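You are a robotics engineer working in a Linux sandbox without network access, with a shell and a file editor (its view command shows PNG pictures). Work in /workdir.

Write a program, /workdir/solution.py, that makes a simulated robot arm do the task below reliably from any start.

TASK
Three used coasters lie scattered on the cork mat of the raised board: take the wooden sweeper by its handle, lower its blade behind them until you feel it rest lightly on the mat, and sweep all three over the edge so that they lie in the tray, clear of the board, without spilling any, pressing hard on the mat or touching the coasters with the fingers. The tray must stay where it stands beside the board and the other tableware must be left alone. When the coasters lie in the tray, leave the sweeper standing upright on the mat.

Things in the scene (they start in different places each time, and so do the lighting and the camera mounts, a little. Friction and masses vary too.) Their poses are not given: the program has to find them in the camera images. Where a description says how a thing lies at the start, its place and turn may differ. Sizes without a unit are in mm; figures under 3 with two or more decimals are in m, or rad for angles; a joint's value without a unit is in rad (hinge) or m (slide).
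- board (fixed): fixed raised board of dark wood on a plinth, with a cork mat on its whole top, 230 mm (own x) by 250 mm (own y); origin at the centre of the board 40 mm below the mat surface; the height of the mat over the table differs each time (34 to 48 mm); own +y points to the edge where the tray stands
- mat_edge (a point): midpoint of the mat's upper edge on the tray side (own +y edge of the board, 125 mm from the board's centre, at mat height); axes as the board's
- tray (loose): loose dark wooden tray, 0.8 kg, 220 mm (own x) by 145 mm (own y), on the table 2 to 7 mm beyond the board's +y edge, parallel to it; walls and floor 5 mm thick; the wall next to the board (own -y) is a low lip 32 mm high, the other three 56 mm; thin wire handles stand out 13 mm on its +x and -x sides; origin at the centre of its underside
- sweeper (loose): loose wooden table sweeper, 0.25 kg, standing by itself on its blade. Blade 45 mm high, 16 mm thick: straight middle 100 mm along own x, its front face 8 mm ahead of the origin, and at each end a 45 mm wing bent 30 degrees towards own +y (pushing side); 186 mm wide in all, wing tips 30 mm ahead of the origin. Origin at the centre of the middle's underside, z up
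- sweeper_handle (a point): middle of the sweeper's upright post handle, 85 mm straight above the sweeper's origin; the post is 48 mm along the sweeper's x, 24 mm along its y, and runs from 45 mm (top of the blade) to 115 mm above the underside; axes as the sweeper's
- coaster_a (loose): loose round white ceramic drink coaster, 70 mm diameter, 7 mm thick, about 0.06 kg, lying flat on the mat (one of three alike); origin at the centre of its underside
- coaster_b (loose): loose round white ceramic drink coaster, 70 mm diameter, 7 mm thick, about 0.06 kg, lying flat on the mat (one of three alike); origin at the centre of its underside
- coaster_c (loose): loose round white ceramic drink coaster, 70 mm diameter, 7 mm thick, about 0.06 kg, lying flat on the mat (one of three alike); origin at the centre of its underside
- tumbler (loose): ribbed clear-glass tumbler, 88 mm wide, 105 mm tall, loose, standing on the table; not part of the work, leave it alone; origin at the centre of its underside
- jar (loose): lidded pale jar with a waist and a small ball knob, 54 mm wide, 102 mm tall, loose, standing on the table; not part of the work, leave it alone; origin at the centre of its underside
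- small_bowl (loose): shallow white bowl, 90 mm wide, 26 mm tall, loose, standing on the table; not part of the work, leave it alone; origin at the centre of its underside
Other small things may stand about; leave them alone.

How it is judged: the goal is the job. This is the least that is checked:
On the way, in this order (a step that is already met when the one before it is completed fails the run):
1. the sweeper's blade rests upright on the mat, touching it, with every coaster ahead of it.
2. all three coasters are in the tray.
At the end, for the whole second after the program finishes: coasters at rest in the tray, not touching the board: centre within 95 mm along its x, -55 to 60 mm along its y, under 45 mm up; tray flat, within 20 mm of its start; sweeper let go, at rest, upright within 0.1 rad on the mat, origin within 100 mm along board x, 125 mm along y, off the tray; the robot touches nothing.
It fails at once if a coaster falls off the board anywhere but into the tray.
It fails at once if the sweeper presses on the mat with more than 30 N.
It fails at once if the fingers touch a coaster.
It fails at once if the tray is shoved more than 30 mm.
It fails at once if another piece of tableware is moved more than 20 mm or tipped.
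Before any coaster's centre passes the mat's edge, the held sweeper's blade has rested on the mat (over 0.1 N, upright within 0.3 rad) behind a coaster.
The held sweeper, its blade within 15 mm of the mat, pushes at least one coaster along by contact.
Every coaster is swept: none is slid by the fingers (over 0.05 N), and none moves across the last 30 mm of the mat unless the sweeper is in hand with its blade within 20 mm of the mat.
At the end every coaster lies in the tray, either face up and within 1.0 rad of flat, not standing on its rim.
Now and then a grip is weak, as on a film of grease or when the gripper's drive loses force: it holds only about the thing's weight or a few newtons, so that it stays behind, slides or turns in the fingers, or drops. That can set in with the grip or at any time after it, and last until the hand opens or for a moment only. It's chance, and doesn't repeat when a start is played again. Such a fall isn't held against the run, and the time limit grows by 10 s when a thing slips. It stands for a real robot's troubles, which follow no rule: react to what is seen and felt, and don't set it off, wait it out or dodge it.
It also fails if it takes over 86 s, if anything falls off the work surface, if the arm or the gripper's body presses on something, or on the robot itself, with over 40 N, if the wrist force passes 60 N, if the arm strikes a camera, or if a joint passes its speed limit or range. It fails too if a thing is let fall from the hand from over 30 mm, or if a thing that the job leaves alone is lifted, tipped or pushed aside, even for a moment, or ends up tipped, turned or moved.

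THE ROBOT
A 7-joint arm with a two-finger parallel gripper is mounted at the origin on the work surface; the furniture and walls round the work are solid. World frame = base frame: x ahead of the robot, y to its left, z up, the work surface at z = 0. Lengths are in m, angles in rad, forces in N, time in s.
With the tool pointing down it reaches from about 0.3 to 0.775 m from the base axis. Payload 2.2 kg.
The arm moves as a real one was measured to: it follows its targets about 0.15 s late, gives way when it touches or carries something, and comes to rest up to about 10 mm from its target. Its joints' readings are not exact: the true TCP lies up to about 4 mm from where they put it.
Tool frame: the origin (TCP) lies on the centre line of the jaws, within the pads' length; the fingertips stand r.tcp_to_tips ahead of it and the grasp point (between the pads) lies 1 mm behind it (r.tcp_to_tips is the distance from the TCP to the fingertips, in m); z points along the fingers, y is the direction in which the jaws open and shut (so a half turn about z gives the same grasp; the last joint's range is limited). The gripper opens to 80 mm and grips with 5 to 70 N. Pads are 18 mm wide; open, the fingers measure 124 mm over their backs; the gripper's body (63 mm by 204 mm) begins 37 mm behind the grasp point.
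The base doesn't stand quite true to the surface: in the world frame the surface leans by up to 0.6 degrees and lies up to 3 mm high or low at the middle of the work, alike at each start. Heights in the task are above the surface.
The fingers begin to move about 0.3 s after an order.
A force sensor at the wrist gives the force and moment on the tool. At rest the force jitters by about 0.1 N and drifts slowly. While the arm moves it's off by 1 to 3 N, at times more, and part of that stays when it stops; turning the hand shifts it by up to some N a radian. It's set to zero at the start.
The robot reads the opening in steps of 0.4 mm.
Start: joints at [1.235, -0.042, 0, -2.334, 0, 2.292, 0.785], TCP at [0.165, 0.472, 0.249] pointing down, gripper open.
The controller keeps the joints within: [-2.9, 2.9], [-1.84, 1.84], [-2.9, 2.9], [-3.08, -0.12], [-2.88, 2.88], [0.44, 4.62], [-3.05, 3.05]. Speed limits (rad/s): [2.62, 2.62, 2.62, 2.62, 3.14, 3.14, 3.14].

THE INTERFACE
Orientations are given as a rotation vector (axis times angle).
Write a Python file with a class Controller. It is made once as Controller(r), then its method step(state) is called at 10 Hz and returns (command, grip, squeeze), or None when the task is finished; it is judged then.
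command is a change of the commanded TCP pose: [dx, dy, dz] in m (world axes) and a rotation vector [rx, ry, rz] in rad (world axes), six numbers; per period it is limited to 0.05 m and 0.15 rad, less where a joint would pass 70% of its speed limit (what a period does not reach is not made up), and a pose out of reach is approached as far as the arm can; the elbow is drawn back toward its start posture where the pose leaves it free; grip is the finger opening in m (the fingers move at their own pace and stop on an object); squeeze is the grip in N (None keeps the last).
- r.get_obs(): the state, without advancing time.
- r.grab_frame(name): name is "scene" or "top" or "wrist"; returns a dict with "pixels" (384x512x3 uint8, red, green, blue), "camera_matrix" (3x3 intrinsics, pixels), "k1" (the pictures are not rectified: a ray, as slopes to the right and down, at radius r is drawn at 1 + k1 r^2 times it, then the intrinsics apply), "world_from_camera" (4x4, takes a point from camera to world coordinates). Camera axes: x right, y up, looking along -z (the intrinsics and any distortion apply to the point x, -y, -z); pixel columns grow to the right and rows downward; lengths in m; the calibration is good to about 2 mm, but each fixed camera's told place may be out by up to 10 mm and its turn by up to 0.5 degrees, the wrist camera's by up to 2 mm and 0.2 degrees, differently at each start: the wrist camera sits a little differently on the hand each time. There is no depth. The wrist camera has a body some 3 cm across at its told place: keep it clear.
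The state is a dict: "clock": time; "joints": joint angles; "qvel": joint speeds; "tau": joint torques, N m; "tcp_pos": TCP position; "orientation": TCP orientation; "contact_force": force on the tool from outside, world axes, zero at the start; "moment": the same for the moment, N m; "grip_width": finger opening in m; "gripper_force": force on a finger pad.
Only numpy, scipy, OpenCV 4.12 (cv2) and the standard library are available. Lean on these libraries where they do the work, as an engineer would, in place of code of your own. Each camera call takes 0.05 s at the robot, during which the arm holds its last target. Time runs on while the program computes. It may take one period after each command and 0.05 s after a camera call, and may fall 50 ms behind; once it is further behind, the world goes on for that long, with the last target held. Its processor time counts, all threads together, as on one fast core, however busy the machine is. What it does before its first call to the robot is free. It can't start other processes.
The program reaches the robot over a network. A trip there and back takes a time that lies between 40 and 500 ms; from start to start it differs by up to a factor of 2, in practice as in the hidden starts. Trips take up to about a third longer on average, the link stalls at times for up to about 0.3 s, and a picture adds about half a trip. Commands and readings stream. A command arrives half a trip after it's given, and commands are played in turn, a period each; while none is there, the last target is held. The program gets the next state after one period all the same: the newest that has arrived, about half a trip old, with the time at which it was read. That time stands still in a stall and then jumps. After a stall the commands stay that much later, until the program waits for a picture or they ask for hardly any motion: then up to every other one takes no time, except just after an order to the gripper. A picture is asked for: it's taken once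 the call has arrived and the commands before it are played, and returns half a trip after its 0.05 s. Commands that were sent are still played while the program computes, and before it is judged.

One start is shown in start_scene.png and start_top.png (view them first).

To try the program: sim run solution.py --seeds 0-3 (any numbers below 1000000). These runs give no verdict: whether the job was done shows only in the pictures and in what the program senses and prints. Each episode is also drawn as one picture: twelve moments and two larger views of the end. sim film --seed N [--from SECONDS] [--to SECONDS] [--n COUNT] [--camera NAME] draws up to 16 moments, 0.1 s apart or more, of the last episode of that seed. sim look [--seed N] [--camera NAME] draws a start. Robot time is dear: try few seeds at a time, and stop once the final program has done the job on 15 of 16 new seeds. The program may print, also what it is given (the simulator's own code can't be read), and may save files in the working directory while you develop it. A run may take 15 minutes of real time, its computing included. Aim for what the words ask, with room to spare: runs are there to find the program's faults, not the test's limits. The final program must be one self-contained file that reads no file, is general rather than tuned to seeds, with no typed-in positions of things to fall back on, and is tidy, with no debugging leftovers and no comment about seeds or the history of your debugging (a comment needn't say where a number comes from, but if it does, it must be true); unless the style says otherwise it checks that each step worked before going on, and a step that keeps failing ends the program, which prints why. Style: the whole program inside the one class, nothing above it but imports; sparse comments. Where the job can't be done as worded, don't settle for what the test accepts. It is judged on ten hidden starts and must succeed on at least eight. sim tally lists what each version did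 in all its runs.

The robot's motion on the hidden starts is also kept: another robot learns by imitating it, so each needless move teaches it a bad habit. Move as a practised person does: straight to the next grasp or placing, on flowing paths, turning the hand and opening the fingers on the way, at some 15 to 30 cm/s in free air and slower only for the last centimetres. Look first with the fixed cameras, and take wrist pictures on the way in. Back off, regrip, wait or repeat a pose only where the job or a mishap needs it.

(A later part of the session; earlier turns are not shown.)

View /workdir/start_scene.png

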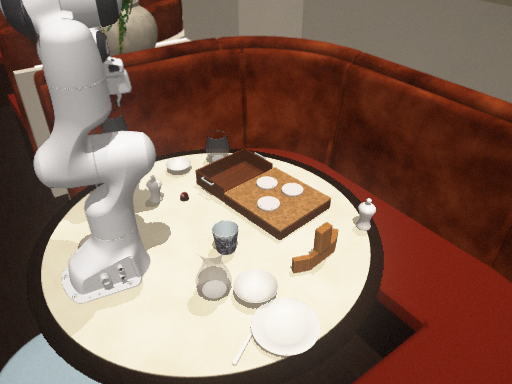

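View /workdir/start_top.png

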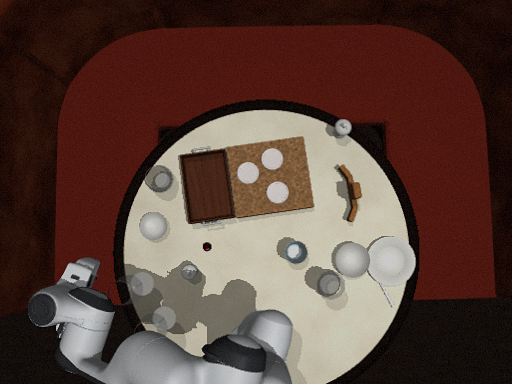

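```bash
cd /workdir; python3 dev/show.py -5 6.8 13 | cut -c1-190; echo; python3 dev/show.py -3 6.8 14| cut -c1-190
```

```bash
cd /workdir; python3 dev/show.py -4 7 20| cut -c1-190; sim film --seed 8 --from 8 --to 18 --n 16 --camera wrist
```

```text
 6.83 g  -58.5 -278.1   45.5 h  -57.1 -278.0   47.5 r  0.4 -0.2 -0.1 tz -0.2 F  1.0 -1.0 -0.0 M -0.02 -0.04  0.04 w 60.1  0.0 take_sweeper.close.until
 6.94 g  -58.5 -278.1   45.5 h  -56.8 -277.6   47.2 r  0.5 -0.3 -0.2 tz -0.2 F  0.9 -0.8  0.2 M -0.02 -0.03  0.04 w 54.4  0.0 take_sweeper.close.until
 7.03 g  -58.5 -278.1   45.5 h  -56.5 -277.4   46.9 r  0.6 -0.4 -0.2 tz -0.2 F  0.6 -0.9 -0.1 M -0.02 -0.03  0.03 w 45.7  0.0 take_sweeper.close.until
 7.13 g  -58.5 -278.1   45.5 h  -56.2 -277.3   46.8 r  0.8 -0.6 -0.2 tz -0.2 F  0.6 -1.0  0.2 M -0.03 -0.02  0.04 w 35.9  0.0 take_sweeper.close.until
 7.23 g  -58.5 -278.1   45.5 h  -56.1 -277.2   46.6 r  0.9 -0.6 -0.2 tz -0.2 F  0.6 -1.0  0.5 M  0.01 -0.01  0.04 w 26.1  0.2 take_sweeper.close.until
 7.33 g  -58.5 -278.1   49.7 h  -55.9 -277.4   46.5 r  0.9 -0.6 -0.1 tz -0.2 F -0.4 -0.1  2.4 M  0.18  0.20  0.02 w 23.8 60.0 clear_mat.get_behind.glide
 7.43 g  -58.5 -278.1   58.6 h  -55.7 -277.6   46.5 r  0.9 -0.7  0.1 tz -0.2 F -0.1 -0.0  3.0 M  0.17  0.23  0.02 w 23.8 60.0 clear_mat.get_behind.glide
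 7.54 g  -55.9 -277.7   58.6 h  -55.6 -277.5   46.3 r  0.9  0.1  0.3 tz -0.2 F  0.5 -0.8  1.1 M  0.06  0.06  0.02 w 23.8 13.4 recover
 7.63 g  -55.9 -277.7   55.6 h  -55.4 -277.8   46.4 r  0.8  0.1  0.4 tz -0.2 F  0.5 -0.5 -1.3 M  0.06  0.04  0.04 w 23.8 12.7 recover
 7.73 g  -55.9 -277.7   51.0 h  -54.1 -279.1   47.9 r  0.6 -0.0  0.7 tz -0.2 F  0.7 -1.2 -1.1 M  0.04  0.05  0.04 w 23.8 12.7 recover
 7.84 g  -55.9 -277.7   46.9 h  -51.5 -280.1   51.9 r  0.5 -0.5  0.8 tz -0.2 F  0.6 -1.1 -0.4 M -0.02  0.02  0.04 w 23.8 12.7 recover
 7.93 g  -55.9 -277.7   44.5 h  -50.6 -279.8   53.3 r  0.6 -0.7  0.7 tz -0.2 F  0.5 -1.5  0.9 M -0.12  0.04  0.04 w 23.8 12.7 recover
 8.03 g  -55.9 -277.7   44.5 h  -50.7 -279.7   53.0 r  0.7 -0.8  0.7 tz -0.2 F  1.0 -1.9  0.9 M -0.27 -0.09  0.04 w 23.8 12.7 recover.open.until
 8.13 g  -55.9 -277.7   44.5 h  -50.9 -279.8   52.7 r  0.8 -0.8  0.7 tz -0.2 F  0.9 -2.0  1.6 M -0.33 -0.08  0.04 w 23.8 12.7 recover.open.until
 8.23 g  -55.9 -277.7   44.5 h  -51.3 -279.8   51.2 r  0.9 -0.8  0.7 tz -0.2 F  1.2 -2.3  1.2 M -0.36 -0.07  0.04 w 23.8 12.7 recover.open.until
 8.34 g  -55.9 -277.7   44.5 h  -51.6 -279.9   49.1 r  0.9 -0.8  0.8 tz -0.2 F  0.5 -2.1  1.3 M -0.35 -0.05  0.03 w 23.8 12.7 recover.open.until
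 8.43 g  -55.9 -277.7   44.5 h  -51.6 -279.9   48.2 r  0.9 -0.8  0.8 tz -0.2 F  0.9 -1.8  1.2 M -0.36 -0.04  0.02 w 23.8 12.7 recover.open.until
 8.54 g  -55.9 -277.7   44.5 h  -51.7 -279.1   47.6 r  0.9 -0.8  0.9 tz -0.2 F  0.9 -1.0  0.4 M -0.04  0.01  0.04 w 29.5  0.0 recover.open.until
 8.63 g  -55.9 -277.7   48.8 h  -51.6 -278.3   47.2 r  1.0 -0.8  0.9 tz -0.2 F  0.6 -1.2  0.0 M -0.03 -0.00  0.04 w 38.2  0.0 recover.glide
 8.73 g  -55.9 -277.7   57.6 h  -51.6 -278.2   47.1 r  1.0 -0.7  0.9 tz -0.2 F  0.9 -1.0  0.4 M -0.04  0.00  0.04 w 48.0  0.0 recover.glide
 8.83 g  -55.9 -277.7   71.1 h  -51.7 -278.3   47.0 r  1.0 -0.7  0.9 tz -0.2 F  0.7 -1.0  0.4 M -0.05 -0.00  0.04 w 57.5  0.0 recover.glide
 8.93 g  -55.9 -277.7   89.2 h  -51.9 -278.5   46.9 r  1.0 -0.7  0.9 tz -0.2 F  0.6 -0.9  0.1 M -0.04  0.02  0.04 w 59.7  0.0 recover.glide
 9.03 g  -55.8 -277.5  111.8 h  -51.0 -279.4   48.3 r  0.8 -0.8  0.9 tz -0.2 F  0.7 -1.0 -0.3 M -0.02  0.05  0.05 w 60.1  0.0 recover.glide
 9.13 g  -55.7 -277.3  134.5 h  -47.9 -281.4   55.2 r  0.3 -1.3  0.9 tz -0.2 F  0.5 -1.2 -0.6 M -0.01  0.05  0.04 w 60.1  0.0 recover.glide
 9.24 g  -55.5 -276.9  154.4 h  -44.1 -283.4   70.6 r -0.2 -2.2  0.8 tz -0.2 F  1.0 -2.9 -1.7 M -0.03  0.02  0.04 w 60.1  0.0 recover.glide
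 9.34 g  -55.1 -276.1  171.6 h  -42.1 -283.9   91.5 r -0.2 -2.8  0.6 tz -0.2 F  2.5 -0.9 -1.9 M -0.02  0.04  0.05 w 60.1  0.0 recover.glide
 9.43 g  -54.4 -274.6  185.9 h  -41.3 -283.8  114.6 r -0.2 -3.2  0.4 tz -0.2 F  1.9 -0.4 -0.9 M -0.02  0.03  0.05 w 60.1  0.0 recover.glide
 9.53 g  -52.8 -271.7  196.9 h  -41.9 -282.9  139.6 r -0.0 -3.4  0.4 tz -0.2 F  0.4 -1.4  1.8 M -0.03  0.04  0.04 w 60.1  0.0 recover.glide
 9.64 g  -49.7 -265.7  202.3 h  -43.3 -281.3  162.2 r  0.1 -3.4  0.5 tz -0.2 F  0.4 -0.9  0.3 M -0.03  0.06  0.04 w 60.1  0.0 recover.glide
 9.72 g  -46.8 -260.4  202.9 h  -44.0 -279.6  175.7 r  0.1 -3.2  0.6 tz -0.2 F -0.2 -0.9  0.0 M -0.02  0.07  0.04 w 60.1  0.0 recover.glide
 9.81 g  -45.3 -257.5  203.0 h  -43.7 -277.5  186.2 r  0.2 -3.1  0.8 tz -0.2 F  1.1 -1.6  1.5 M -0.03  0.06  0.04 w 60.1  0.0 recover.glide
 9.93 g  -46.4 -259.7  199.8 h  -41.6 -272.6  197.1 r  0.3 -2.8  0.9 tz -0.2 F  0.0 -1.0  1.3 M -0.05  0.06  0.04 w 60.1  0.0 take_sweeper
10.39 g  -48.4 -263.9  192.9 h  -35.9 -259.8  200.2 r  0.4 -2.4  1.0 tz -0.2 F  0.5 -1.3 -0.2 M -0.04  0.04  0.04 w 60.1  0.0 take_sweeper
10.48 g  -50.9 -269.2  181.6 h  -35.9 -259.8  200.2 r  0.4 -2.4  0.9 tz -0.2 F  0.7 -1.0  0.2 M -0.04  0.03  0.04 w 60.1  0.0 take_sweeper
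10.48 g  -53.3 -274.3  165.6 h  -35.9 -259.8  200.2 r  0.4 -2.4  0.9 tz -0.2 F  0.7 -1.0  0.2 M -0.04  0.03  0.04 w 60.1  0.0 take_sweeper
10.68 g  -55.1 -278.2  144.8 h  -38.8 -261.9  198.3 r  0.5 -2.2  0.4 tz -0.2 F  1.1 -1.6 -0.7 M -0.01  0.00  0.04 w 60.1  0.0 take_sweeper
10.79 g  -56.1 -280.2  123.6 h  -42.7 -264.2  193.9 r  0.7 -1.8 -0.1 tz -0.2 F  0.9 -1.8  0.3 M -0.04 -0.02  0.04 w 60.1  0.0 take_sweeper
10.89 g  -56.4 -280.9  104.9 h  -46.7 -266.6  186.2 r  1.1 -1.1 -0.6 tz -0.1 F  0.7 -1.0  2.2 M -0.01 -0.00  0.03 w 60.1  0.0 take_sweeper
10.99 g  -56.5 -281.2   88.7 h  -50.4 -270.8  172.1 r  1.2 -0.7 -0.8 tz  0.0 F  0.7 -0.8  1.4 M -0.04 -0.02  0.04 w 60.1  0.0 take_sweeper
11.09 g  -56.5 -281.2   75.2 h  -53.6 -275.2  151.5 r  1.1 -0.4 -0.8 tz  0.2 F -0.5 -0.7  1.5 M -0.07 -0.01  0.03 w 60.1  0.0 take_sweeper
11.20 g  -56.5 -281.3   64.2 h  -55.6 -278.3  126.4 r  1.0 -0.1 -0.6 tz  0.3 F  2.1 -1.7 -0.4 M -0.07 -0.01  0.04 w 60.1  0.0 take_sweeper
11.28 g  -56.5 -281.3   55.9 h  -55.9 -279.3  110.4 r  0.9  0.0 -0.5 tz  0.3 F -0.5 -2.5  0.3 M -0.06 -0.02  0.04 w 60.1  0.0 take_sweeper
11.39 g  -56.5 -281.3   50.1 h  -55.7 -280.4   90.2 r  0.7  0.2 -0.4 tz  0.3 F  0.0 -0.6 -0.4 M -0.04 -0.05  0.04 w 60.1  0.0 take_sweeper
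11.49 g  -56.5 -281.3   47.0 h  -55.7 -281.1   77.1 r  0.6  0.2 -0.4 tz  0.4 F  0.9 -1.3  1.1 M -0.03 -0.04  0.04 w 60.1  0.0 take_sweeper
11.59 g  -56.5 -281.3   47.0 h  -55.7 -281.6   66.8 r  0.4  0.1 -0.4 tz  0.4 F  0.7 -2.1  0.4 M -0.03 -0.04  0.04 w 60.1  0.0 take_sweeper.until
11.69 g  -56.5 -281.3   47.0 h  -55.6 -281.8   58.8 r  0.3  0.1 -0.3 tz  0.4 F  2.4 -1.6 -0.3 M -0.03 -0.03  0.04 w 60.1  0.0 take_sweeper.until
11.80 g  -56.5 -281.3   47.0 h  -55.5 -281.8   52.4 r  0.1 -0.0 -0.3 tz  0.4 F  1.3 -1.1  0.3 M -0.02 -0.03  0.04 w 60.1  0.0 take_sweeper.close.until
11.89 g  -56.5 -281.3   47.0 h  -55.2 -281.8   49.4 r  0.0 -0.1 -0.2 tz  0.4 F  0.5 -1.3 -0.2 M -0.02 -0.03  0.03 w 60.1  0.0 take_sweeper.close.until
11.99 g  -56.5 -281.3   47.0 h  -54.9 -282.0   48.7 r -0.0 -0.2 -0.2 tz  0.4 F  0.4 -1.5  0.1 M -0.00 -0.02  0.03 w 60.1  0.0 take_sweeper.close.until
12.09 g  -56.5 -281.3   47.0 h  -54.6 -282.1   48.8 r -0.1 -0.2 -0.1 tz  0.4 F  0.6 -1.1  0.2 M -0.02 -0.03  0.04 w 60.1  0.0 take_sweeper.close.until
12.19 g  -56.5 -281.3   47.0 h  -54.5 -282.1   48.9 r -0.2 -0.2 -0.1 tz  0.4 F  0.7 -1.0  0.0 M -0.02 -0.03  0.04 w 60.1  0.0 take_sweeper.close.until
12.22 g  -56.5 -281.3   47.0 h  -54.5 -282.1   48.9 r -0.2 -0.2 -0.1 tz  0.4 F  0.7 -1.0  0.2 M -0.01 -0.03  0.04 w 60.1  0.0 take_sweeper.close.until
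12.39 g  -56.5 -281.3   47.0 h  -54.5 -282.0   48.9 r -0.2 -0.2  0.0 tz  0.4 F  0.6 -1.1  0.1 M -0.01 -0.02  0.04 w 50.7  0.0 take_sweeper.close.until
12.49 g  -56.5 -281.3   47.0 h  -54.5 -282.1   48.9 r -0.2 -0.2  0.0 tz  0.4 F  0.8 -1.2  0.2 M -0.01 -0.02  0.03 w 40.8  0.0 take_sweeper.close.until
12.59 g  -56.5 -281.3   47.0 h  -54.5 -282.1   48.9 r -0.2 -0.2  0.0 tz  0.4 F  0.7 -1.2  0.4 M -0.02 -0.03  0.04 w 31.0  0.0 take_sweeper.close.until
12.68 g  -56.5 -281.3   51.3 h  -54.5 -282.0   48.8 r -0.2 -0.2  0.1 tz  0.4 F  1.1 -1.5 -0.4 M -0.20 -0.22  0.10 w 23.8 59.6 clear_mat.get_behind.glide
12.78 g  -56.5 -281.3   60.2 h  -54.5 -282.1   48.8 r -0.2 -0.2  0.1 tz  0.4 F  0.7 -1.3 -0.5 M -0.06 -0.07  0.03 w 23.8 59.5 clear_mat.get_behind.glide
12.89 g  -56.5 -281.2   73.7 h  -54.5 -282.1   48.8 r -0.2 -0.2  0.1 tz  0.4 F  0.8 -1.1 -0.1 M -0.03 -0.06  0.02 w 23.8 59.5 clear_mat.get_behind.glide
12.99 g  -56.5 -281.0   91.8 h  -54.5 -282.1   48.8 r -0.2 -0.2  0.1 tz  0.4 F  0.7 -1.0  0.1 M -0.01 -0.03  0.02 w 23.8 59.5 clear_mat.get_behind.glide

 6.86 g  -88.5 -342.4   56.0 h  -86.2 -342.9   58.1 r  0.4 -0.2 -0.2 tz  0.3 F -0.1 -1.0  0.3 M -0.01 -0.02 -0.00 w 60.1  0.0 take_sweeper.close.until
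 6.96 g  -88.5 -342.4   56.0 h  -85.9 -342.7   57.7 r  0.5 -0.4 -0.2 tz  0.3 F -0.7 -1.5  0.2 M -0.01 -0.01 -0.01 w 55.2  0.0 take_sweeper.close.until
 7.07 g  -88.5 -342.4   56.0 h  -85.5 -342.5   57.4 r  0.6 -0.5 -0.3 tz  0.3 F -0.6 -1.1  0.1 M -0.01 -0.01 -0.01 w 45.0  0.0 take_sweeper.close.until
 7.17 g  -88.5 -342.4   56.0 h  -85.2 -342.4   57.2 r  0.8 -0.6 -0.3 tz  0.3 F -0.4 -1.1 -0.1 M -0.01 -0.01 -0.01 w 35.2  0.0 take_sweeper.close.until
 7.27 g  -88.5 -342.4   56.0 h  -85.1 -342.5   57.0 r  0.8 -0.7 -0.2 tz  0.3 F -0.4 -0.8  0.5 M  0.03  0.01 -0.03 w 25.3  0.0 take_sweeper.close
 7.36 g  -88.5 -342.4   60.8 h  -85.0 -342.8   57.0 r  0.8 -0.7 -0.0 tz  0.3 F -0.7 -0.3  1.6 M  0.12  0.14 -0.01 w 23.8 60.0 clear_mat.get_behind.glide
 7.46 g  -88.5 -342.4   69.6 h  -84.8 -343.0   57.0 r  0.8 -0.7  0.1 tz  0.3 F -1.3 -0.0  2.6 M  0.20  0.21 -0.02 w 23.8 60.0 clear_mat.get_behind.glide
 7.55 g  -88.5 -342.4   83.4 h  -84.6 -343.2   57.0 r  0.8 -0.7  0.3 tz  0.3 F -1.5 -0.5  3.2 M  0.21  0.23 -0.02 w 23.8 60.0 clear_mat.get_behind.glide
 7.67 g  -88.5 -342.3  101.7 h  -84.3 -343.7   57.1 r  0.8 -0.7  0.6 tz  0.3 F -0.4 -0.5 -2.0 M  0.01  0.03 -0.01 w 23.8 60.0 clear_mat.get_behind.glide
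 7.75 g  -86.6 -342.8  101.7 h  -83.5 -344.7   58.3 r  0.7 -0.5  0.7 tz  0.3 F  0.1 -0.7 -2.8 M  0.03  0.02 -0.02 w 23.8 16.5 recover
 7.87 g  -85.1 -343.2  101.8 h  -80.3 -347.7   66.4 r  0.1 -0.8  0.8 tz  0.3 F  0.6 -0.1 -2.5 M -0.02  0.02 -0.00 w 23.8 60.0 recover
 7.96 g  -85.1 -343.2   97.7 h  -77.5 -349.6   79.3 r -0.4 -1.3  0.9 tz  0.3 F  0.1 -1.6 -2.0 M -0.01  0.02 -0.01 w 23.8 60.0 recover
 8.07 g  -85.1 -343.2   92.0 h  -75.6 -350.0   95.9 r -0.4 -1.8  0.8 tz  0.3 F -1.0 -0.5  0.3 M -0.01  0.01 -0.01 w 23.8 60.0 recover
 8.17 g  -85.1 -343.2   86.3 h  -75.2 -349.6  102.1 r -0.3 -2.0  0.8 tz  0.3 F -0.7 -1.0 -0.9 M -0.01  0.02 -0.01 w 23.8 60.0 recover
 8.27 g  -85.1 -343.2   80.7 h  -76.8 -347.8  100.0 r -0.0 -1.8  0.8 tz  0.3 F  0.1 -1.5 -1.3 M -0.02  0.04 -0.01 w 23.8 60.0 recover
 8.37 g  -85.1 -343.2   75.0 h  -79.6 -345.2   95.7 r  0.4 -1.4  0.8 tz  0.3 F -0.1 -1.1 -3.5 M  0.02  0.05 -0.01 w 23.8 60.0 recover
 8.46 g  -85.1 -343.2   69.3 h  -81.2 -343.8   91.0 r  0.7 -1.1  0.8 tz  0.3 F  0.2 -0.7 -2.0 M -0.06 -0.01 -0.01 w 23.8 60.0 recover
 8.57 g  -85.1 -343.2   63.6 h  -82.6 -342.7   85.0 r  1.1 -0.7  0.8 tz  0.3 F -0.4 -0.5 -1.8 M -0.03  0.03 -0.02 w 23.8 60.0 recover
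 8.66 g  -85.1 -343.2   58.2 h  -83.1 -342.4   79.7 r  1.1 -0.6  0.8 tz  0.3 F  0.2 -0.7 -2.0 M -0.04  0.01 -0.01 w 23.8 60.0 recover
 8.77 g  -85.1 -343.2   55.0 h  -83.4 -342.3   73.5 r  1.1 -0.6  0.8 tz  0.3 F -0.4 -2.1 -1.9 M -0.04  0.01 -0.02 w 23.8 60.0 recover
 8.86 g  -85.1 -343.2   55.0 h  -83.6 -342.1   68.2 r  1.1 -0.6  0.8 tz  0.3 F -0.1 -1.0 -1.9 M -0.03  0.01 -0.01 w 23.8 60.0 recover.open.until
 8.97 g  -85.1 -343.2   55.0 h  -83.9 -342.0   62.2 r  1.1 -0.5  0.8 tz  0.3 F -0.1 -0.6 -2.1 M -0.03  0.00 -0.01 w 23.8 60.0 recover.open.until
 9.07 g  -85.1 -343.2   55.0 h  -83.2 -342.4   60.1 r  1.0 -0.7  0.8 tz  0.3 F -2.1  0.1  4.3 M  0.25  0.49 -0.01 w 23.8 60.0 recover.open.until
 9.16 g  -85.1 -343.2   55.0 h  -83.2 -342.5   60.0 r  1.0 -0.7  0.8 tz  0.3 F -1.7  0.3  4.2 M  0.32  0.43 -0.01 w 23.8 60.0 recover.open.until
 9.27 g  -85.1 -343.2   55.0 h  -83.1 -342.6   60.0 r  1.0 -0.7  0.8 tz  0.3 F -2.0  0.2  4.3 M  0.35  0.48 -0.01 w 23.8 60.0 recover.open.until
 9.36 g  -85.1 -343.2   55.0 h  -83.0 -342.6   59.6 r  1.0 -0.7  0.8 tz  0.3 F -0.5 -0.9 -0.1 M  0.01  0.03 -0.01 w 28.4  0.0 recover.open.until
 9.47 g  -85.1 -343.2   59.4 h  -83.0 -342.6   58.7 r  0.9 -0.7  0.8 tz  0.3 F -0.4 -1.3 -0.5 M -0.01  0.01 -0.01 w 38.6  0.0 recover.glide
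 9.55 g  -85.1 -343.2   68.5 h  -83.0 -342.7   58.3 r  0.9 -0.7  0.8 tz  0.3 F -0.3 -0.9  0.1 M -0.02  0.01 -0.01 w 46.9  0.0 recover.glide
 9.67 g  -85.1 -343.2   82.5 h  -82.9 -342.8   58.2 r  0.9 -0.8  0.8 tz  0.3 F -0.5 -0.9  0.1 M -0.01  0.02 -0.01 w 57.5  0.0 recover.glide
 9.76 g  -85.1 -343.1  101.2 h  -82.4 -343.3   58.7 r  0.8 -0.8  0.8 tz  0.3 F -0.7 -1.0 -0.6 M  0.01  0.05 -0.01 w 59.7  0.0 recover.glide
 9.87 g  -85.0 -343.0  124.6 h  -79.9 -345.4   61.2 r  0.5 -1.0  0.8 tz  0.3 F  0.1 -0.3 -1.0 M  0.00  0.04 -0.01 w 60.1  0.0 recover.glide
 9.97 g  -84.9 -342.8  148.1 h  -76.3 -348.5   68.3 r -0.0 -1.6  0.8 tz  0.3 F  0.5 -2.1 -1.0 M -0.02  0.01 -0.01 w 60.1  0.0 recover.glide
10.07 g  -84.6 -342.4  168.8 h  -73.2 -350.5   82.4 r -0.5 -2.2  0.7 tz  0.3 F -0.4 -1.6 -2.8 M  0.01  0.04 -0.01 w 60.1  0.0 recover.glide
10.16 g  -84.1 -341.5  186.6 h  -71.3 -351.3  101.9 r -0.6 -2.6  0.5 tz  0.3 F -0.4 -2.2 -0.8 M  0.01  0.04 -0.01 w 60.1  0.0 recover.glide
10.27 g  -83.2 -340.0  201.4 h  -70.3 -351.4  130.3 r -0.6 -3.0  0.4 tz  0.3 F  0.1 -0.7 -0.0 M  0.00  0.03 -0.01 w 60.1  0.0 recover.glide
10.37 g  -81.1 -336.6  212.7 h  -70.9 -350.3  156.2 r -0.5 -3.1  0.3 tz  0.3 F -2.0 -1.1  0.4 M  0.00  0.06 -0.01 w 60.1  0.0 recover.glide
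10.46 g  -77.1 -330.4  217.7 h  -72.1 -348.6  176.1 r -0.4 -3.1  0.4 tz  0.3 F  0.8 -1.5  1.1 M  0.01  0.07 -0.01 w 60.1  0.0 recover.glide
10.57 g  -73.8 -325.1  218.2 h  -72.7 -346.1  193.9 r -0.2 -3.0  0.6 tz  0.3 F -0.5 -1.4  2.2 M -0.00  0.09 -0.01 w 60.1  0.0 recover.glide
10.66 g  -72.0 -322.2  218.2 h  -71.8 -343.5  205.1 r -0.1 -2.9  0.7 tz  0.3 F -1.2 -0.6  1.4 M -0.01  0.07 -0.01 w 60.1  0.0 recover.glide
10.76 g  -73.6 -323.9  214.9 h  -69.4 -339.0  213.3 r -0.0 -2.8  0.9 tz  0.3 F -1.2 -1.7  0.8 M -0.03  0.07 -0.02 w 60.1  0.0 take_sweeper
11.22 g  -76.5 -327.1  207.5 h  -62.2 -326.3  216.0 r  0.2 -2.4  0.9 tz  0.3 F -0.4 -1.1 -0.1 M  0.01  0.04 -0.01 w 60.1  0.0 take_sweeper
11.32 g  -80.1 -331.0  195.7 h  -62.2 -326.3  216.1 r  0.2 -2.4  0.9 tz  0.3 F -0.4 -1.2 -0.1 M -0.01  0.04 -0.02 w 60.1  0.0 take_sweeper
11.37 g  -83.5 -334.7  179.0 h  -62.3 -326.3  216.0 r  0.2 -2.4  0.8 tz  0.3 F -0.3 -0.9 -0.1 M  0.00  0.01 -0.01 w 60.1  0.0 take_sweeper
11.37 g  -86.1 -337.6  157.6 h  -62.3 -326.3  216.0 r  0.2 -2.4  0.7 tz  0.3 F -0.3 -0.9 -0.1 M  0.00  0.01 -0.01 w 60.1  0.0 take_sweeper
11.37 g  -87.4 -339.0  135.9 h  -62.3 -326.3  216.0 r  0.2 -2.4  0.6 tz  0.3 F -0.3 -0.9 -0.1 M  0.00  0.01 -0.01 w 60.1  0.0 take_sweeper
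11.72 g  -87.9 -339.5  116.7 h  -76.1 -330.3  198.0 r  1.2 -0.8 -0.6 tz  0.4 F -1.3 -1.9 -1.0 M -0.05  0.07 -0.02 w 60.1  0.0 take_sweeper
11.82 g  -88.0 -339.7  100.2 h  -76.4 -331.3  193.7 r  1.2 -0.8 -0.7 tz  0.5 F  0.2 -1.5  0.1 M -0.02 -0.06 -0.01 w 60.1  0.0 take_sweeper
11.93 g  -88.0 -339.7   86.3 h  -78.6 -332.7  183.0 r  1.2 -0.7 -0.8 tz  0.6 F  1.2 -1.0  2.0 M -0.01 -0.05 -0.00 w 60.1  0.0 take_sweeper
12.03 g  -88.0 -339.7   75.1 h  -82.9 -335.0  162.6 r  1.2 -0.5 -0.7 tz  0.7 F -1.2 -0.3  0.5 M -0.03  0.00 -0.02 w 60.1  0.0 take_sweeper
12.12 g  -88.0 -339.8   66.6 h  -85.9 -337.0  138.2 r  1.1 -0.2 -0.7 tz  0.6 F -0.3 -0.7  0.7 M -0.04  0.02 -0.02 w 60.1  0.0 take_sweeper
12.22 g  -88.0 -339.8   60.7 h  -86.6 -338.1  116.4 r  1.0 -0.0 -0.6 tz  0.7 F  0.5 -0.4  0.0 M -0.00 -0.04 -0.01 w 60.1  0.0 take_sweeper
12.32 g  -88.0 -339.8   57.5 h  -86.5 -338.9   99.3 r  0.8  0.0 -0.5 tz  0.6 F -0.2 -0.3 -1.0 M -0.01 -0.03 -0.01 w 60.1  0.0 take_sweeper
12.42 g  -88.0 -339.8   57.5 h  -86.5 -339.5   87.4 r  0.7  0.0 -0.5 tz  0.7 F  0.4 -1.3 -0.8 M -0.02 -0.03 -0.01 w 60.1  0.0 take_sweeper.until
12.51 g  -88.0 -339.8   57.5 h  -86.6 -339.9   78.0 r  0.6  0.0 -0.5 tz  0.7 F -1.1 -1.4 -0.5 M -0.02 -0.02 -0.02 w 60.1  0.0 take_sweeper.until
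12.62 g  -88.0 -339.8   57.5 h  -86.8 -340.3   68.7 r  0.4 -0.0 -0.4 tz  0.7 F  0.2  0.1 -0.3 M  0.00 -0.03 -0.02 w 60.1  0.0 take_sweeper.until
12.72 g  -88.0 -339.8   57.5 h  -86.8 -340.6   63.4 r  0.2 -0.0 -0.3 tz  0.7 F -0.5 -0.8 -0.4 M  0.01 -0.03 -0.01 w 60.1  0.0 take_sweeper.close.until
12.82 g  -88.0 -339.8   57.5 h  -86.8 -341.0   59.9 r  0.0 -0.1 -0.2 tz  0.7 F -0.5 -0.9 -0.2 M -0.00 -0.02 -0.01 w 60.1  0.0 take_sweeper.close.until
12.93 g  -88.0 -339.8   57.5 h  -86.5 -341.3   59.5 r -0.1 -0.1 -0.1 tz  0.7 F -0.4 -0.9  0.2 M -0.00 -0.02 -0.01 w 60.1  0.0 take_sweeper.close.until
13.01 g  -88.0 -339.8   57.5 h  -86.3 -341.6   59.6 r -0.2 -0.1  0.0 tz  0.7 F -0.2 -1.3  0.0 M  0.01 -0.02 -0.01 w 60.1  0.0 take_sweeper.close.until
13.12 g  -88.0 -339.8   57.5 h  -86.2 -341.7   59.6 r -0.3 -0.1  0.1 tz  0.7 F -0.6 -1.0 -0.1 M  0.01 -0.02 -0.01 w 60.1  0.0 take_sweeper.close.until
13.22 g  -88.0 -339.8   57.5 h  -86.2 -341.7   59.7 r -0.3 -0.1  0.2 tz  0.7 F -0.1 -1.1 -0.1 M  0.01 -0.02 -0.01 w 60.1  0.0 take_sweeper.close.until
13.32 g  -88.0 -339.8   57.5 h  -86.2 -341.7   59.7 r -0.3 -0.1  0.2 tz  0.7 F  0.1 -1.0 -0.1 M  0.01 -0.02 -0.01 w 57.8  0.0 take_sweeper.close.until
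13.42 g  -88.0 -339.8   57.5 h  -86.2 -341.7   59.7 r -0.3 -0.1  0.2 tz  0.7 F -0.4 -1.1 -0.1 M  0.01 -0.02 -0.01 w 49.9  0.0 take_sweeper.close.until
13.53 g  -88.0 -339.8   57.5 h  -86.2 -341.8   59.7 r -0.3 -0.1  0.3 tz  0.7 F -0.3 -1.0 -0.0 M  0.01 -0.02 -0.02 w 39.3  0.0 take_sweeper.close.until
13.62 g  -88.0 -339.8   57.5 h  -86.3 -341.8   59.6 r -0.3 -0.1  0.3 tz  0.7 F -0.2 -0.9 -0.0 M  0.01 -0.03 -0.01 w 29.5  0.0 take_sweeper.close.until
13.72 g  -88.0 -339.8   62.3 h  -86.3 -341.8   59.7 r -0.4 -0.1  0.3 tz  0.7 F -0.5 -1.1 -1.2 M  0.03 -0.04 -0.01 w 23.8 59.6 clear_mat.get_behind.glide
13.82 g  -88.0 -339.7   70.9 h  -86.3 -341.8   59.7 r -0.4 -0.1  0.3 tz  0.7 F -0.1 -1.2 -0.6 M  0.03 -0.06 -0.02 w 23.8 59.6 clear_mat.get_behind.glide
13.92 g  -88.0 -339.7   84.5 h  -86.3 -341.8   59.7 r -0.4 -0.1  0.4 tz  0.7 F  0.1 -0.8 -0.3 M  0.13 -0.10 -0.03 w 23.8 36.2 clear_mat.get_behind.glide
```

```text
 7.08 g -137.9 -267.8   49.5 h -135.6 -267.9   50.6 r  0.5 -0.6 -0.4 tz -0.1 F -0.0  2.7 -0.3 M  0.01 -0.02 -0.02 w 42.7  0.0 take_sweeper.close.until
 7.18 g -137.9 -267.8   49.5 h -135.3 -267.9   50.4 r  0.6 -0.8 -0.4 tz -0.1 F -0.0  2.5  0.0 M  0.01 -0.02 -0.02 w 32.5  0.0 take_sweeper.close.until
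 7.28 g -137.9 -267.8   53.9 h -135.2 -268.0   50.2 r  0.6 -0.8 -0.3 tz -0.1 F -0.1  2.8  0.7 M  0.03  0.06  0.01 w 23.8 47.4 clear_mat.get_behind.glide
 7.38 g -137.9 -267.8   62.9 h -135.1 -268.3   50.2 r  0.6 -0.8 -0.2 tz -0.1 F -0.9  3.5  2.5 M  0.28  0.17 -0.03 w 23.8 60.0 clear_mat.get_behind.glide
 7.47 g -137.9 -267.8   76.8 h -135.0 -268.6   50.2 r  0.6 -0.9 -0.0 tz -0.1 F -0.9  3.6  2.2 M  0.25  0.14 -0.01 w 23.8 33.7 clear_mat.get_behind.glide
 7.58 g -135.7 -268.9   76.8 h -134.7 -269.1   50.5 r  0.8 -0.4  0.3 tz -0.1 F -0.3  3.6 -0.9 M  0.19  0.01 -0.02 w 23.8  6.8 recover
 7.67 g -135.7 -268.9   72.9 h -133.1 -271.1   53.4 r  0.4 -0.6  0.5 tz -0.1 F -0.4  3.9 -1.4 M  0.21 -0.03 -0.02 w 23.8  6.6 recover
 7.78 g -135.7 -268.9   67.4 h -130.2 -274.3   62.2 r -0.3 -1.1  0.6 tz -0.1 F  1.0  4.5 -0.5 M  0.16 -0.03 -0.02 w 23.8  6.6 recover
 7.88 g -135.7 -268.9   62.0 h -127.6 -276.0   71.6 r -0.8 -1.6  0.7 tz -0.1 F  0.4  3.3  0.7 M  0.14 -0.06 -0.03 w 23.8  6.6 recover
 7.97 g -135.7 -268.9   56.5 h -127.2 -276.0   73.8 r -0.8 -1.8  0.7 tz -0.1 F  0.7  2.0  1.1 M -0.03 -0.09 -0.03 w 23.8  6.6 recover
 8.08 g -135.7 -268.9   51.3 h -129.6 -274.3   71.3 r -0.4 -1.7  0.6 tz -0.1 F -0.3  1.6  0.6 M -0.18  0.10 -0.02 w 23.8  6.6 recover
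 8.17 g -135.7 -268.9   48.2 h -131.6 -273.2   68.5 r -0.1 -1.5  0.6 tz -0.1 F -1.3  1.2  1.5 M -0.25  0.12 -0.01 w 24.2  6.6 recover
 8.28 g -135.7 -268.9   48.2 h -133.2 -271.7   63.3 r  0.3 -1.1  0.6 tz -0.1 F -0.3  2.1  0.8 M -0.24  0.14 -0.02 w 24.2  6.6 recover.open.until
 8.38 g -135.7 -268.9   48.2 h -134.0 -270.4   57.4 r  0.6 -1.0  0.6 tz -0.1 F -0.7  1.7  0.0 M -0.26  0.13 -0.02 w 24.2  6.6 recover.open.until
 8.48 g -135.7 -268.9   48.2 h -134.3 -270.0   52.6 r  0.6 -0.9  0.6 tz -0.1 F -0.5  1.9 -0.4 M -0.25  0.13 -0.03 w 24.2  6.6 recover.open.until
 8.57 g -135.7 -268.9   48.2 h -134.3 -269.9   50.4 r  0.6 -0.9  0.7 tz -0.1 F -0.8  1.6  0.1 M -0.22  0.12 -0.03 w 24.2  6.6 recover.open.until
 8.68 g -135.7 -268.9   48.2 h -134.3 -270.0   50.1 r  0.6 -0.9  0.7 tz -0.1 F -0.8  1.9  0.4 M -0.18  0.18 -0.02 w 24.2  6.6 recover.open.until
 8.78 g -135.7 -268.9   52.7 h -133.8 -269.5   50.0 r  0.6 -0.9  0.7 tz -0.1 F -0.3  2.8 -0.1 M  0.01 -0.00 -0.03 w 30.2  0.0 recover.glide
 8.88 g -135.7 -268.9   61.9 h -133.3 -269.0   49.8 r  0.6 -0.9  0.7 tz -0.1 F  0.4  2.7 -0.0 M  0.03 -0.01 -0.02 w 40.4  0.0 recover.glide
 8.97 g -135.7 -268.9   75.9 h -133.3 -269.0   49.8 r  0.6 -0.9  0.7 tz -0.1 F  0.1  2.6 -0.1 M  0.03  0.01 -0.02 w 49.9  0.0 recover.glide
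 9.07 g -135.6 -268.9   94.8 h -132.9 -269.8   50.3 r  0.6 -0.9  0.7 tz -0.1 F -0.0  2.7  0.0 M  0.04  0.03 -0.02 w 57.8  0.0 recover.glide
 9.18 g -135.6 -268.8  118.3 h -130.8 -272.9   53.8 r  0.1 -1.2  0.7 tz -0.1 F -0.5  2.6 -1.3 M  0.04  0.03 -0.02 w 59.7  0.0 recover.glide
 9.28 g -135.4 -268.6  141.9 h -127.9 -276.4   62.7 r -0.6 -1.7  0.7 tz -0.1 F -0.1  3.8 -0.5 M  0.01  0.02 -0.02 w 60.1  0.0 recover.glide
 9.38 g -135.0 -268.4  162.8 h -125.6 -278.2   76.9 r -1.0 -2.1  0.6 tz -0.1 F  1.1  3.0  0.7 M  0.05  0.03 -0.02 w 60.1  0.0 recover.glide
 9.48 g -134.2 -267.9  180.7 h -123.6 -279.2  101.3 r -1.2 -2.5  0.5 tz -0.1 F -0.9  3.8 -1.6 M  0.05  0.03 -0.01 w 60.1  0.0 recover.glide
 9.55 g -132.8 -267.0  195.6 h -123.0 -279.3  119.0 r -1.2 -2.7  0.4 tz -0.1 F -2.0  3.4  0.4 M  0.04  0.01 -0.02 w 60.1  0.0 recover.glide
 9.68 g -129.9 -265.1  207.2 h -123.6 -277.9  153.3 r -1.1 -3.0  0.4 tz -0.1 F -1.5  2.2  1.8 M  0.04  0.04 -0.02 w 60.1  0.0 recover.glide
 9.78 g -124.1 -261.4  212.9 h -124.5 -276.0  174.1 r -1.0 -3.0  0.4 tz -0.1 F  0.4  2.4  1.6 M  0.04  0.06 -0.01 w 60.1  0.0 recover.glide
 9.88 g -118.8 -258.0  213.6 h -124.3 -274.1  188.7 r -0.9 -2.9  0.5 tz -0.1 F -0.2  2.2  1.5 M  0.05  0.07 -0.02 w 60.1  0.0 recover.glide
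 9.98 g -116.0 -256.2  213.6 h -122.2 -271.7  201.7 r -0.7 -2.8  0.7 tz -0.1 F -0.2  1.3  0.2 M  0.02  0.06 -0.02 w 60.1  0.0 recover.glide
10.08 g -118.1 -257.3  210.2 h -118.0 -268.4  209.2 r -0.6 -2.7  0.8 tz -0.1 F -0.5  2.4  0.9 M  0.02  0.05 -0.02 w 60.1  0.0 take_sweeper
10.50 g -122.0 -259.5  202.8 h -108.7 -259.8  211.5 r -0.4 -2.5  0.8 tz -0.1 F  0.0  2.5 -0.2 M  0.03  0.03 -0.02 w 60.1  0.0 take_sweeper
10.60 g -126.9 -262.2  190.9 h -108.8 -259.9  211.5 r -0.4 -2.5  0.8 tz -0.1 F  0.3  2.6  0.1 M  0.05  0.01 -0.02 w 60.1  0.0 take_sweeper
10.70 g -131.6 -264.8  174.1 h -109.9 -260.4  211.1 r -0.4 -2.4  0.7 tz -0.1 F  0.4  2.9  0.7 M  0.02 -0.04 -0.01 w 60.1  0.0 take_sweeper
10.81 g -135.1 -266.7  152.3 h -114.6 -261.1  206.6 r -0.0 -2.0  0.3 tz -0.1 F -0.1  2.6  0.9 M  0.01 -0.04 -0.02 w 60.1  0.0 take_sweeper
10.90 g -136.9 -267.8  130.3 h -121.0 -261.3  197.6 r  0.6 -1.4 -0.3 tz -0.1 F -1.0  2.7 -0.1 M  0.04  0.02 -0.03 w 60.1  0.0 take_sweeper
11.01 g -137.5 -268.1  110.8 h -127.5 -263.2  181.5 r  1.0 -0.9 -0.7 tz -0.1 F  0.5  2.9  0.0 M -0.00  0.00 -0.02 w 60.1  0.0 take_sweeper
11.02 g -137.7 -268.3   94.0 h -127.9 -263.4  180.0 r  1.0 -0.9 -0.7 tz -0.1 F  0.4  3.1  0.0 M -0.00 -0.00 -0.03 w 60.1  0.0 take_sweeper
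11.02 g -137.8 -268.3   80.0 h -127.9 -263.4  180.0 r  1.0 -0.9 -0.7 tz -0.1 F  0.4  3.1  0.0 M -0.00 -0.00 -0.03 w 60.1  0.0 take_sweeper
11.31 g -137.8 -268.3   68.6 h -135.1 -267.5  125.8 r  0.8 -0.2 -0.6 tz  0.0 F -0.1  3.1 -1.1 M  0.01 -0.05 -0.02 w 60.1  0.0 take_sweeper
11.41 g -137.8 -268.3   60.0 h -134.5 -268.5  124.0 r  0.6 -0.3 -0.6 tz -0.1 F  0.4  2.4  0.5 M -0.00 -0.04 -0.02 w 60.1  0.0 take_sweeper
11.50 g -137.8 -268.3   54.0 h -134.6 -268.7  120.9 r  0.5 -0.4 -0.5 tz  0.0 F  1.0  2.0  1.7 M -0.02 -0.05 -0.02 w 60.1  0.0 take_sweeper
11.60 g -137.8 -268.3   50.7 h -136.3 -267.6  107.3 r  0.5 -0.2 -0.5 tz  0.1 F  0.7  3.2  1.9 M  0.03 -0.03 -0.02 w 60.1  0.0 take_sweeper
11.70 g -137.8 -268.3   50.7 h -137.7 -267.2   88.8 r  0.4  0.0 -0.4 tz  0.1 F -0.6  2.0 -0.2 M  0.04 -0.02 -0.02 w 60.1  0.0 take_sweeper.until
11.81 g -137.8 -268.3   50.7 h -138.1 -267.4   71.5 r  0.3  0.2 -0.3 tz  0.1 F -0.0  1.8  0.7 M  0.02 -0.03 -0.03 w 60.1  0.0 take_sweeper.until
11.90 g -137.8 -268.3   50.7 h -138.2 -267.4   61.6 r  0.1  0.2 -0.2 tz  0.1 F -0.6  2.3  0.0 M  0.03 -0.03 -0.02 w 60.1  0.0 take_sweeper.until
12.00 g -137.8 -268.3   50.7 h -138.2 -267.6   55.7 r  0.0  0.1 -0.2 tz  0.1 F  0.3  3.1 -0.4 M  0.03 -0.03 -0.02 w 60.1  0.0 take_sweeper.close.until
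12.10 g -137.8 -268.3   50.7 h -138.1 -267.9   53.1 r -0.1  0.0 -0.2 tz  0.1 F -0.0  2.9 -0.3 M  0.03 -0.03 -0.02 w 60.1  0.0 take_sweeper.close.until
12.19 g -137.8 -268.3   50.7 h -137.9 -268.2   52.7 r -0.2 -0.0 -0.1 tz  0.1 F -0.5  2.4 -0.2 M  0.03 -0.02 -0.02 w 60.1  0.0 take_sweeper.close.until
12.31 g -137.8 -268.3   50.7 h -137.5 -268.6   53.0 r -0.2 -0.1 -0.1 tz  0.1 F  0.1  2.7  0.2 M  0.02 -0.03 -0.01 w 60.1  0.0 take_sweeper.close.until
12.41 g -137.8 -268.3   50.7 h -137.4 -268.7   53.1 r -0.2 -0.2 -0.1 tz  0.1 F -0.1  2.4  0.1 M  0.03 -0.03 -0.02 w 60.1  0.0 take_sweeper.close.until
12.51 g -137.8 -268.3   50.7 h -137.4 -268.7   53.1 r -0.2 -0.2 -0.1 tz  0.1 F  0.0  2.6  0.1 M  0.03 -0.03 -0.02 w 60.1  0.0 take_sweeper.close.until
12.59 g -137.8 -268.3   50.7 h -137.3 -268.7   53.1 r -0.2 -0.2 -0.1 tz  0.1 F  0.2  2.4  0.1 M  0.03 -0.03 -0.02 w 59.7  0.0 take_sweeper.close.until
12.70 g -137.8 -268.3   50.7 h -137.3 -268.7   53.0 r -0.2 -0.2 -0.1 tz  0.1 F  0.2  2.5 -0.1 M  0.03 -0.03 -0.03 w 52.2  0.0 take_sweeper.close.until
12.81 g -137.8 -268.3   50.7 h -137.2 -268.6   53.0 r -0.2 -0.3 -0.1 tz  0.1 F -0.1  2.5  0.0 M  0.03 -0.03 -0.02 w 42.0  0.0 take_sweeper.close.until
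12.90 g -137.8 -268.3   50.7 h -137.2 -268.6   53.0 r -0.2 -0.3 -0.1 tz  0.1 F  0.1  2.5  0.0 M  0.03 -0.03 -0.02 w 32.5  0.0 take_sweeper.close.until
13.01 g -137.8 -268.3   55.1 h -137.2 -268.6   53.0 r -0.1 -0.3 -0.1 tz  0.1 F  0.0  2.2 -0.0 M  0.02 -0.03 -0.01 w 23.8 60.0 clear_mat.get_behind.glide
13.11 g -137.8 -268.3   64.1 h -137.2 -268.6   53.0 r -0.1 -0.3 -0.2 tz  0.1 F -0.1  2.4  0.4 M  0.01  0.03  0.00 w 23.8 60.0 clear_mat.get_behind.glide
13.20 g -137.8 -268.3   77.9 h -137.2 -268.6   53.0 r -0.1 -0.3 -0.2 tz  0.1 F -0.2  2.9 -0.0 M -0.00  0.04  0.00 w 23.8 60.0 clear_mat.get_behind.glide
13.30 g -137.6 -268.0   96.2 h -137.2 -268.6   53.0 r -0.1 -0.4 -0.2 tz  0.1 F  0.1  2.6  0.5 M -0.01  0.05  0.00 w 23.8 60.0 clear_mat.get_behind.glide
13.40 g -135.6 -265.5  115.3 h -137.2 -268.7   53.0 r -0.1 -0.4 -0.2 tz  0.1 F -0.5  2.6 -0.6 M  0.05  0.10 -0.02 w 23.8 60.0 clear_mat.get_behind.glide
13.51 g -125.6 -253.0  125.0 h -136.9 -269.0   53.3 r -0.1 -0.4 -0.6 tz  0.1 F  0.1  2.5 -3.3 M  0.08  0.04 -0.02 w 23.8 60.0 clear_mat.get_behind.glide
13.60 g -113.5 -237.9  126.5 h -135.1 -270.8   55.4 r -0.4 -0.6 -2.6 tz  0.1 F  0.0  2.7 -4.0 M  0.09  0.03 -0.02 w 23.8 60.0 clear_mat.get_behind.glide
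13.71 g -101.3 -222.7  126.3 h -131.6 -274.7   64.2 r -1.0 -1.2 -5.8 tz  0.1 F -0.1  2.8 -5.0 M  0.01 -0.00 -0.03 w 23.8 60.0 clear_mat.get_behind.glide
13.80 g  -89.1 -207.5  125.6 h -129.2 -276.8   78.4 r -1.2 -1.5 -9.8 tz  0.1 F  1.5  2.8 -3.6 M  0.00  0.04 -0.02 w 23.8 60.0 clear_mat.get_behind.glide
13.90 g  -77.0 -192.3  124.6 h -126.6 -276.3   99.1 r -1.2 -1.8-13.8 tz  0.1 F -0.2  2.3 -2.0 M -0.09  0.16 -0.04 w 23.8 60.0 clear_mat.get_behind.glide
14.01 g  -64.9 -177.1  123.4 h -119.3 -267.8  118.7 r -0.8 -2.0-17.1 tz  0.1 F -1.2  1.7  0.3 M -0.16  0.14 -0.05 w 23.8 60.0 clear_mat.get_behind.glide
14.09 g  -52.7 -161.9  122.0 h -110.1 -254.5  125.4 r -0.5 -1.9-19.3 tz  0.1 F -1.9  3.5 -2.0 M -0.06  0.09 -0.05 w 23.8 60.0 clear_mat.get_behind.glide
14.20 g  -40.6 -146.8  120.3 h  -96.2 -233.0  124.0 r -0.1 -1.6-19.0 tz  0.1 F -0.7  2.6 -1.3 M  0.08  0.02 -0.02 w 23.8 60.0 clear_mat.get_behind.glide
14.31 g  -29.7 -133.2  118.6 h  -83.5 -212.8  120.5 r  0.1 -1.1-17.0 tz  0.1 F  0.9  2.9 -3.0 M  0.09  0.03 -0.03 w 23.8 60.0 clear_mat.get_behind.glide
14.40 g  -20.5 -121.7  117.1 h  -73.1 -198.4  119.4 r  0.1 -0.9-13.8 tz  0.1 F  0.4  3.4 -2.8 M  0.05  0.02 -0.02 w 23.8 60.0 clear_mat.get_behind.glide
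14.50 g  -13.1 -112.5  115.7 h  -61.9 -183.8  119.2 r  0.1 -0.9-10.0 tz  0.1 F -0.3  2.0 -2.8 M  0.00  0.02 -0.02 w 23.8 60.0 clear_mat.get_behind.glide
14.60 g   -7.5 -105.5  114.5 h  -50.9 -168.7  119.2 r  0.1 -0.8 -6.3 tz  0.1 F  0.0  2.3 -2.6 M -0.01  0.01 -0.01 w 23.8 60.0 clear_mat.get_behind.glide
14.70 g   -3.7 -100.7  113.7 h  -40.1 -152.9  119.3 r  0.1 -0.8 -3.3 tz  0.1 F -0.6  2.2 -3.2 M  0.02  0.01 -0.01 w 23.8 60.0 clear_mat.get_behind.glide
14.75 g   -1.6  -98.0  113.3 h  -35.1 -145.0  119.2 r  0.1 -0.8 -2.2 tz  0.1 F  0.3  2.7 -3.9 M  0.02 -0.01 -0.02 w 23.8 60.0 clear_mat.get_behind.glide
14.90 g   -1.8  -98.0  109.3 h  -23.2 -124.3  117.8 r  0.2 -0.7  0.4 tz  0.1 F -1.1  2.0 -3.8 M  0.08 -0.02 -0.01 w 23.8 60.0 clear_mat.get_behind.lower
15.37 g   -2.0  -98.1  103.7 h   -4.3  -98.8  112.9 r  0.3 -0.4  1.3 tz  0.1 F -0.2  2.3 -3.4 M  0.05 -0.03 -0.02 w 23.8 60.0 clear_mat.get_behind.lower
15.47 g   -2.2  -98.1   98.4 h   -4.1  -99.1  112.7 r  0.3 -0.4  1.3 tz  0.1 F -0.3  1.9 -2.3 M -0.01 -0.01 -0.02 w 23.8 60.0 clear_mat.get_behind.lower
15.57 g   -2.4  -98.1   95.3 h   -4.5  -99.2  111.6 r  0.3 -0.3  1.2 tz  0.1 F -0.3  2.2 -2.3 M  0.01  0.00 -0.02 w 23.8 60.0 clear_mat.get_behind.lower
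15.67 g   -2.4  -98.1   93.7 h   -5.2  -99.4  108.0 r  0.4 -0.2  1.1 tz  0.1 F  0.3  1.9 -2.0 M -0.01 -0.00 -0.02 w 23.8 60.0 clear_mat.get_behind.lower
15.77 g   -2.4  -98.1   92.1 h   -5.6  -99.7  102.2 r  0.4 -0.0  0.9 tz  0.1 F  0.4  0.3 -4.1 M -0.02  0.01 -0.02 w 23.8 60.0 clear_mat.get_behind.lower
15.87 g   -2.4  -98.1   90.5 h   -5.8  -99.7   96.3 r  0.4  0.1  0.8 tz  0.1 F -0.2  1.2 -2.9 M  0.00 -0.00 -0.03 w 23.8 60.0 clear_mat.get_behind.lower
15.97 g   -4.4 -101.6   90.9 h   -5.6  -99.6   92.6 r  0.4  0.1  0.6 tz  0.1 F -7.8  4.0 15.9 M  0.56  1.43  0.02 w 23.8 60.0 recover
16.07 g   -5.9 -104.0   91.3 h   -5.1  -99.9   92.7 r  0.2  0.0  0.5 tz  0.1 F -0.5  1.6 -2.6 M -0.01 -0.02 -0.03 w 23.8 60.0 recover
16.17 g   -5.9 -104.0   89.3 h   -4.9 -100.0   92.6 r  0.2  0.0  0.4 tz  0.1 F -1.0  2.7 -0.2 M  0.21  0.12  0.00 w 23.8 60.0 recover
16.27 g   -5.9 -104.0   89.3 h   -5.3 -101.1   92.6 r  0.1  0.0  0.3 tz  0.1 F  0.1  2.8 -1.0 M  0.14 -0.10  0.00 w 23.8 60.0 recover.open.until
16.37 g   -5.9 -104.0   89.3 h   -6.6 -104.1   92.6 r -0.0  0.0 -0.0 tz  0.1 F  0.4  2.5 -0.6 M  0.24 -0.08 -0.03 w 23.8 60.0 recover.open.until
16.47 g   -5.9 -104.0   89.3 h   -7.4 -106.1   92.6 r -0.1  0.0 -0.2 tz  0.1 F -0.2  3.0  0.3 M  0.35 -0.07 -0.03 w 23.8 60.0 recover.open.until
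16.57 g   -5.9 -104.0   89.3 h   -7.4 -106.1   92.6 r -0.1  0.0 -0.2 tz  0.1 F -1.3  2.7  2.3 M  0.37  0.16 -0.04 w 23.8 60.0 recover.open.until
16.68 g   -5.9 -104.0   89.3 h   -7.5 -106.1   92.6 r -0.2  0.0 -0.2 tz  0.1 F -1.8  2.9  3.5 M  0.50  0.20 -0.07 w 23.8 21.3 recover.open.until
16.77 g   -5.9 -104.0   93.5 h   -7.4 -106.3   92.4 r -0.2  0.0 -0.2 tz  0.1 F -0.4  2.4  0.3 M  0.02 -0.01 -0.02 w 30.6  0.0 recover.glide
16.88 g   -5.9 -104.0  102.1 h   -7.4 -106.6   92.3 r -0.3  0.0 -0.2 tz  0.1 F -0.3  2.1 -0.0 M  0.02 -0.01 -0.03 w 40.1  0.0 recover.glide
16.98 g   -5.9 -104.0  115.2 h   -7.4 -106.7   92.3 r -0.3  0.0 -0.2 tz  0.1 F -0.4  2.0  0.0 M  0.02 -0.01 -0.03 w 50.3  0.0 recover.glide
17.07 g   -5.8 -103.9  132.8 h   -6.9 -106.9   92.7 r -0.4 -0.0 -0.2 tz  0.1 F -0.7  2.4  0.6 M  0.05  0.03 -0.03 w 57.8  0.0 recover.glide
17.16 g   -5.8 -103.8  154.9 h   -4.6 -108.1   94.9 r -0.5 -0.3 -0.2 tz  0.1 F  0.1  3.1 -0.0 M  0.05  0.02 -0.02 w 59.7  0.0 recover.glide
17.27 g   -5.7 -103.5  177.0 h   -0.0 -110.6  102.5 r -1.0 -1.1 -0.2 tz  0.1 F -0.1  1.8  0.5 M  0.03 -0.01 -0.01 w 60.1  0.0 recover.glide
17.37 g   -5.4 -103.0  196.4 h    2.8 -112.5  116.4 r -1.4 -1.6 -0.2 tz  0.1 F  0.1  2.9 -1.2 M  0.05  0.02 -0.02 w 60.1  0.0 recover.glide
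17.48 g   -5.0 -102.0  213.1 h    4.2 -113.8  139.3 r -1.7 -1.8 -0.3 tz  0.1 F -0.8 -0.7 -1.7 M  0.06  0.02 -0.02 w 60.1  0.0 recover.glide
17.57 g   -4.1 -100.1  227.0 h    4.3 -114.1  162.3 r -2.0 -1.9 -0.4 tz  0.1 F -1.4  2.1  0.6 M  0.06  0.02 -0.02 w 60.1  0.0 recover.glide
17.60 g   -2.2  -95.9  237.2 h    4.0 -114.0  170.6 r -2.1 -2.0 -0.4 tz  0.1 F -1.8  1.1  0.5 M  0.05  0.02 -0.02 w 60.1  0.0 recover.glide
17.77 g    1.0  -89.0  241.0 h    1.8 -111.9  205.6 r -2.4 -1.8 -0.3 tz  0.1 F  0.8  3.8  1.0 M  0.07  0.02 -0.02 w 60.1  0.0 recover.glide
17.88 g    3.5  -83.6  241.3 h    0.1 -110.1  215.8 r -2.5 -1.6 -0.2 tz  0.1 F -0.9  3.1  0.3 M  0.10  0.03 -0.02 w 60.1  0.0 recover.glide
17.98 g    4.8  -80.7  241.3 h   -0.2 -109.1  218.3 r -2.4 -1.4 -0.2 tz  0.1 F -0.8  1.4 -1.4 M  0.08  0.08 -0.03 w 60.1  0.0 recover.glide
18.07 g    3.5  -83.3  238.0 h    1.9 -108.0  224.5 r -2.3 -1.3  0.0 tz  0.1 F  0.3  2.0 -0.1 M  0.04  0.03 -0.03 w 60.1  0.0 take_sweeper
18.66 g    1.1  -88.3  230.4 h   10.1  -88.7  239.2 r -2.1 -1.1  1.0 tz  0.1 F -0.3  1.6 -0.0 M  0.09  0.01 -0.02 w 60.1  0.0 take_sweeper
18.76 g   -2.0  -94.4  217.8 h   10.1  -88.7  239.2 r -2.1 -1.1  1.0 tz  0.1 F -0.1  1.7 -0.1 M  0.10 -0.00 -0.02 w 60.1  0.0 take_sweeper
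18.86 g   -4.8 -100.2  199.6 h    8.9  -89.8  238.4 r -2.1 -1.0  0.9 tz  0.1 F  0.3  1.9  0.8 M  0.10 -0.05 -0.02 w 60.1  0.0 take_sweeper
18.95 g   -6.7 -104.0  176.7 h    5.1  -92.1  235.0 r -1.9 -0.6  0.6 tz  0.1 F -0.8  2.7  0.3 M  0.07 -0.03 -0.02 w 60.1  0.0 take_sweeper
19.07 g   -7.4 -105.6  155.5 h   -1.4  -96.1  225.7 r -1.5  0.3 -0.0 tz  0.1 F -1.4  1.7  2.1 M  0.08 -0.00 -0.03 w 60.1  0.0 take_sweeper
19.17 g   -7.7 -106.0  137.1 h   -5.6 -100.7  210.8 r -1.3  0.6 -0.4 tz -0.1 F -1.7  1.6  1.5 M  0.05 -0.03 -0.03 w 60.1  0.0 take_sweeper
19.26 g   -7.7 -106.2  121.8 h   -8.3 -104.7  191.0 r -1.1  0.8 -0.6 tz -0.0 F -0.2  2.2  1.1 M  0.03 -0.02 -0.02 w 60.1  0.0 take_sweeper
19.35 g   -7.7 -106.2  109.4 h   -9.9 -107.1  168.7 r -0.9  0.9 -0.7 tz  0.0 F  0.3  0.4  0.4 M  0.01 -0.02 -0.04 w 60.1  0.0 take_sweeper
19.46 g   -7.7 -106.2  100.0 h   -9.7 -107.6  144.7 r -0.8  0.9 -0.7 tz  0.1 F -0.6  2.9  0.6 M  0.05 -0.04 -0.03 w 60.1  0.0 take_sweeper
19.56 g   -7.7 -106.2   93.5 h   -8.7 -107.6  127.4 r -0.7  0.8 -0.6 tz  0.1 F -0.3  1.3 -1.9 M  0.06 -0.05 -0.02 w 60.1  0.0 take_sweeper
19.67 g   -7.7 -106.2   90.0 h   -7.7 -107.7  113.4 r -0.7  0.6 -0.4 tz  0.2 F  0.2  2.6  1.1 M  0.03 -0.03 -0.03 w 60.1  0.0 take_sweeper
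19.76 g   -7.7 -106.2   90.0 h   -7.1 -107.7  104.6 r -0.7  0.5 -0.3 tz  0.1 F -1.0  1.3  0.2 M  0.03 -0.03 -0.02 w 60.1  0.0 take_sweeper.until
19.87 g   -7.7 -106.2   90.0 h   -6.6 -107.8   97.0 r -0.7  0.3 -0.1 tz  0.1 F -0.3  2.2  0.1 M  0.06 -0.03 -0.02 w 60.1  0.0 take_sweeper.until
19.97 g   -7.7 -106.2   90.0 h   -6.1 -107.8   92.6 r -0.7  0.2  0.0 tz  0.1 F -0.7  1.7  0.0 M  0.04 -0.03 -0.02 w 60.1  0.0 take_sweeper.close.until
picture: /workdir/pics/part_4_8.png
```

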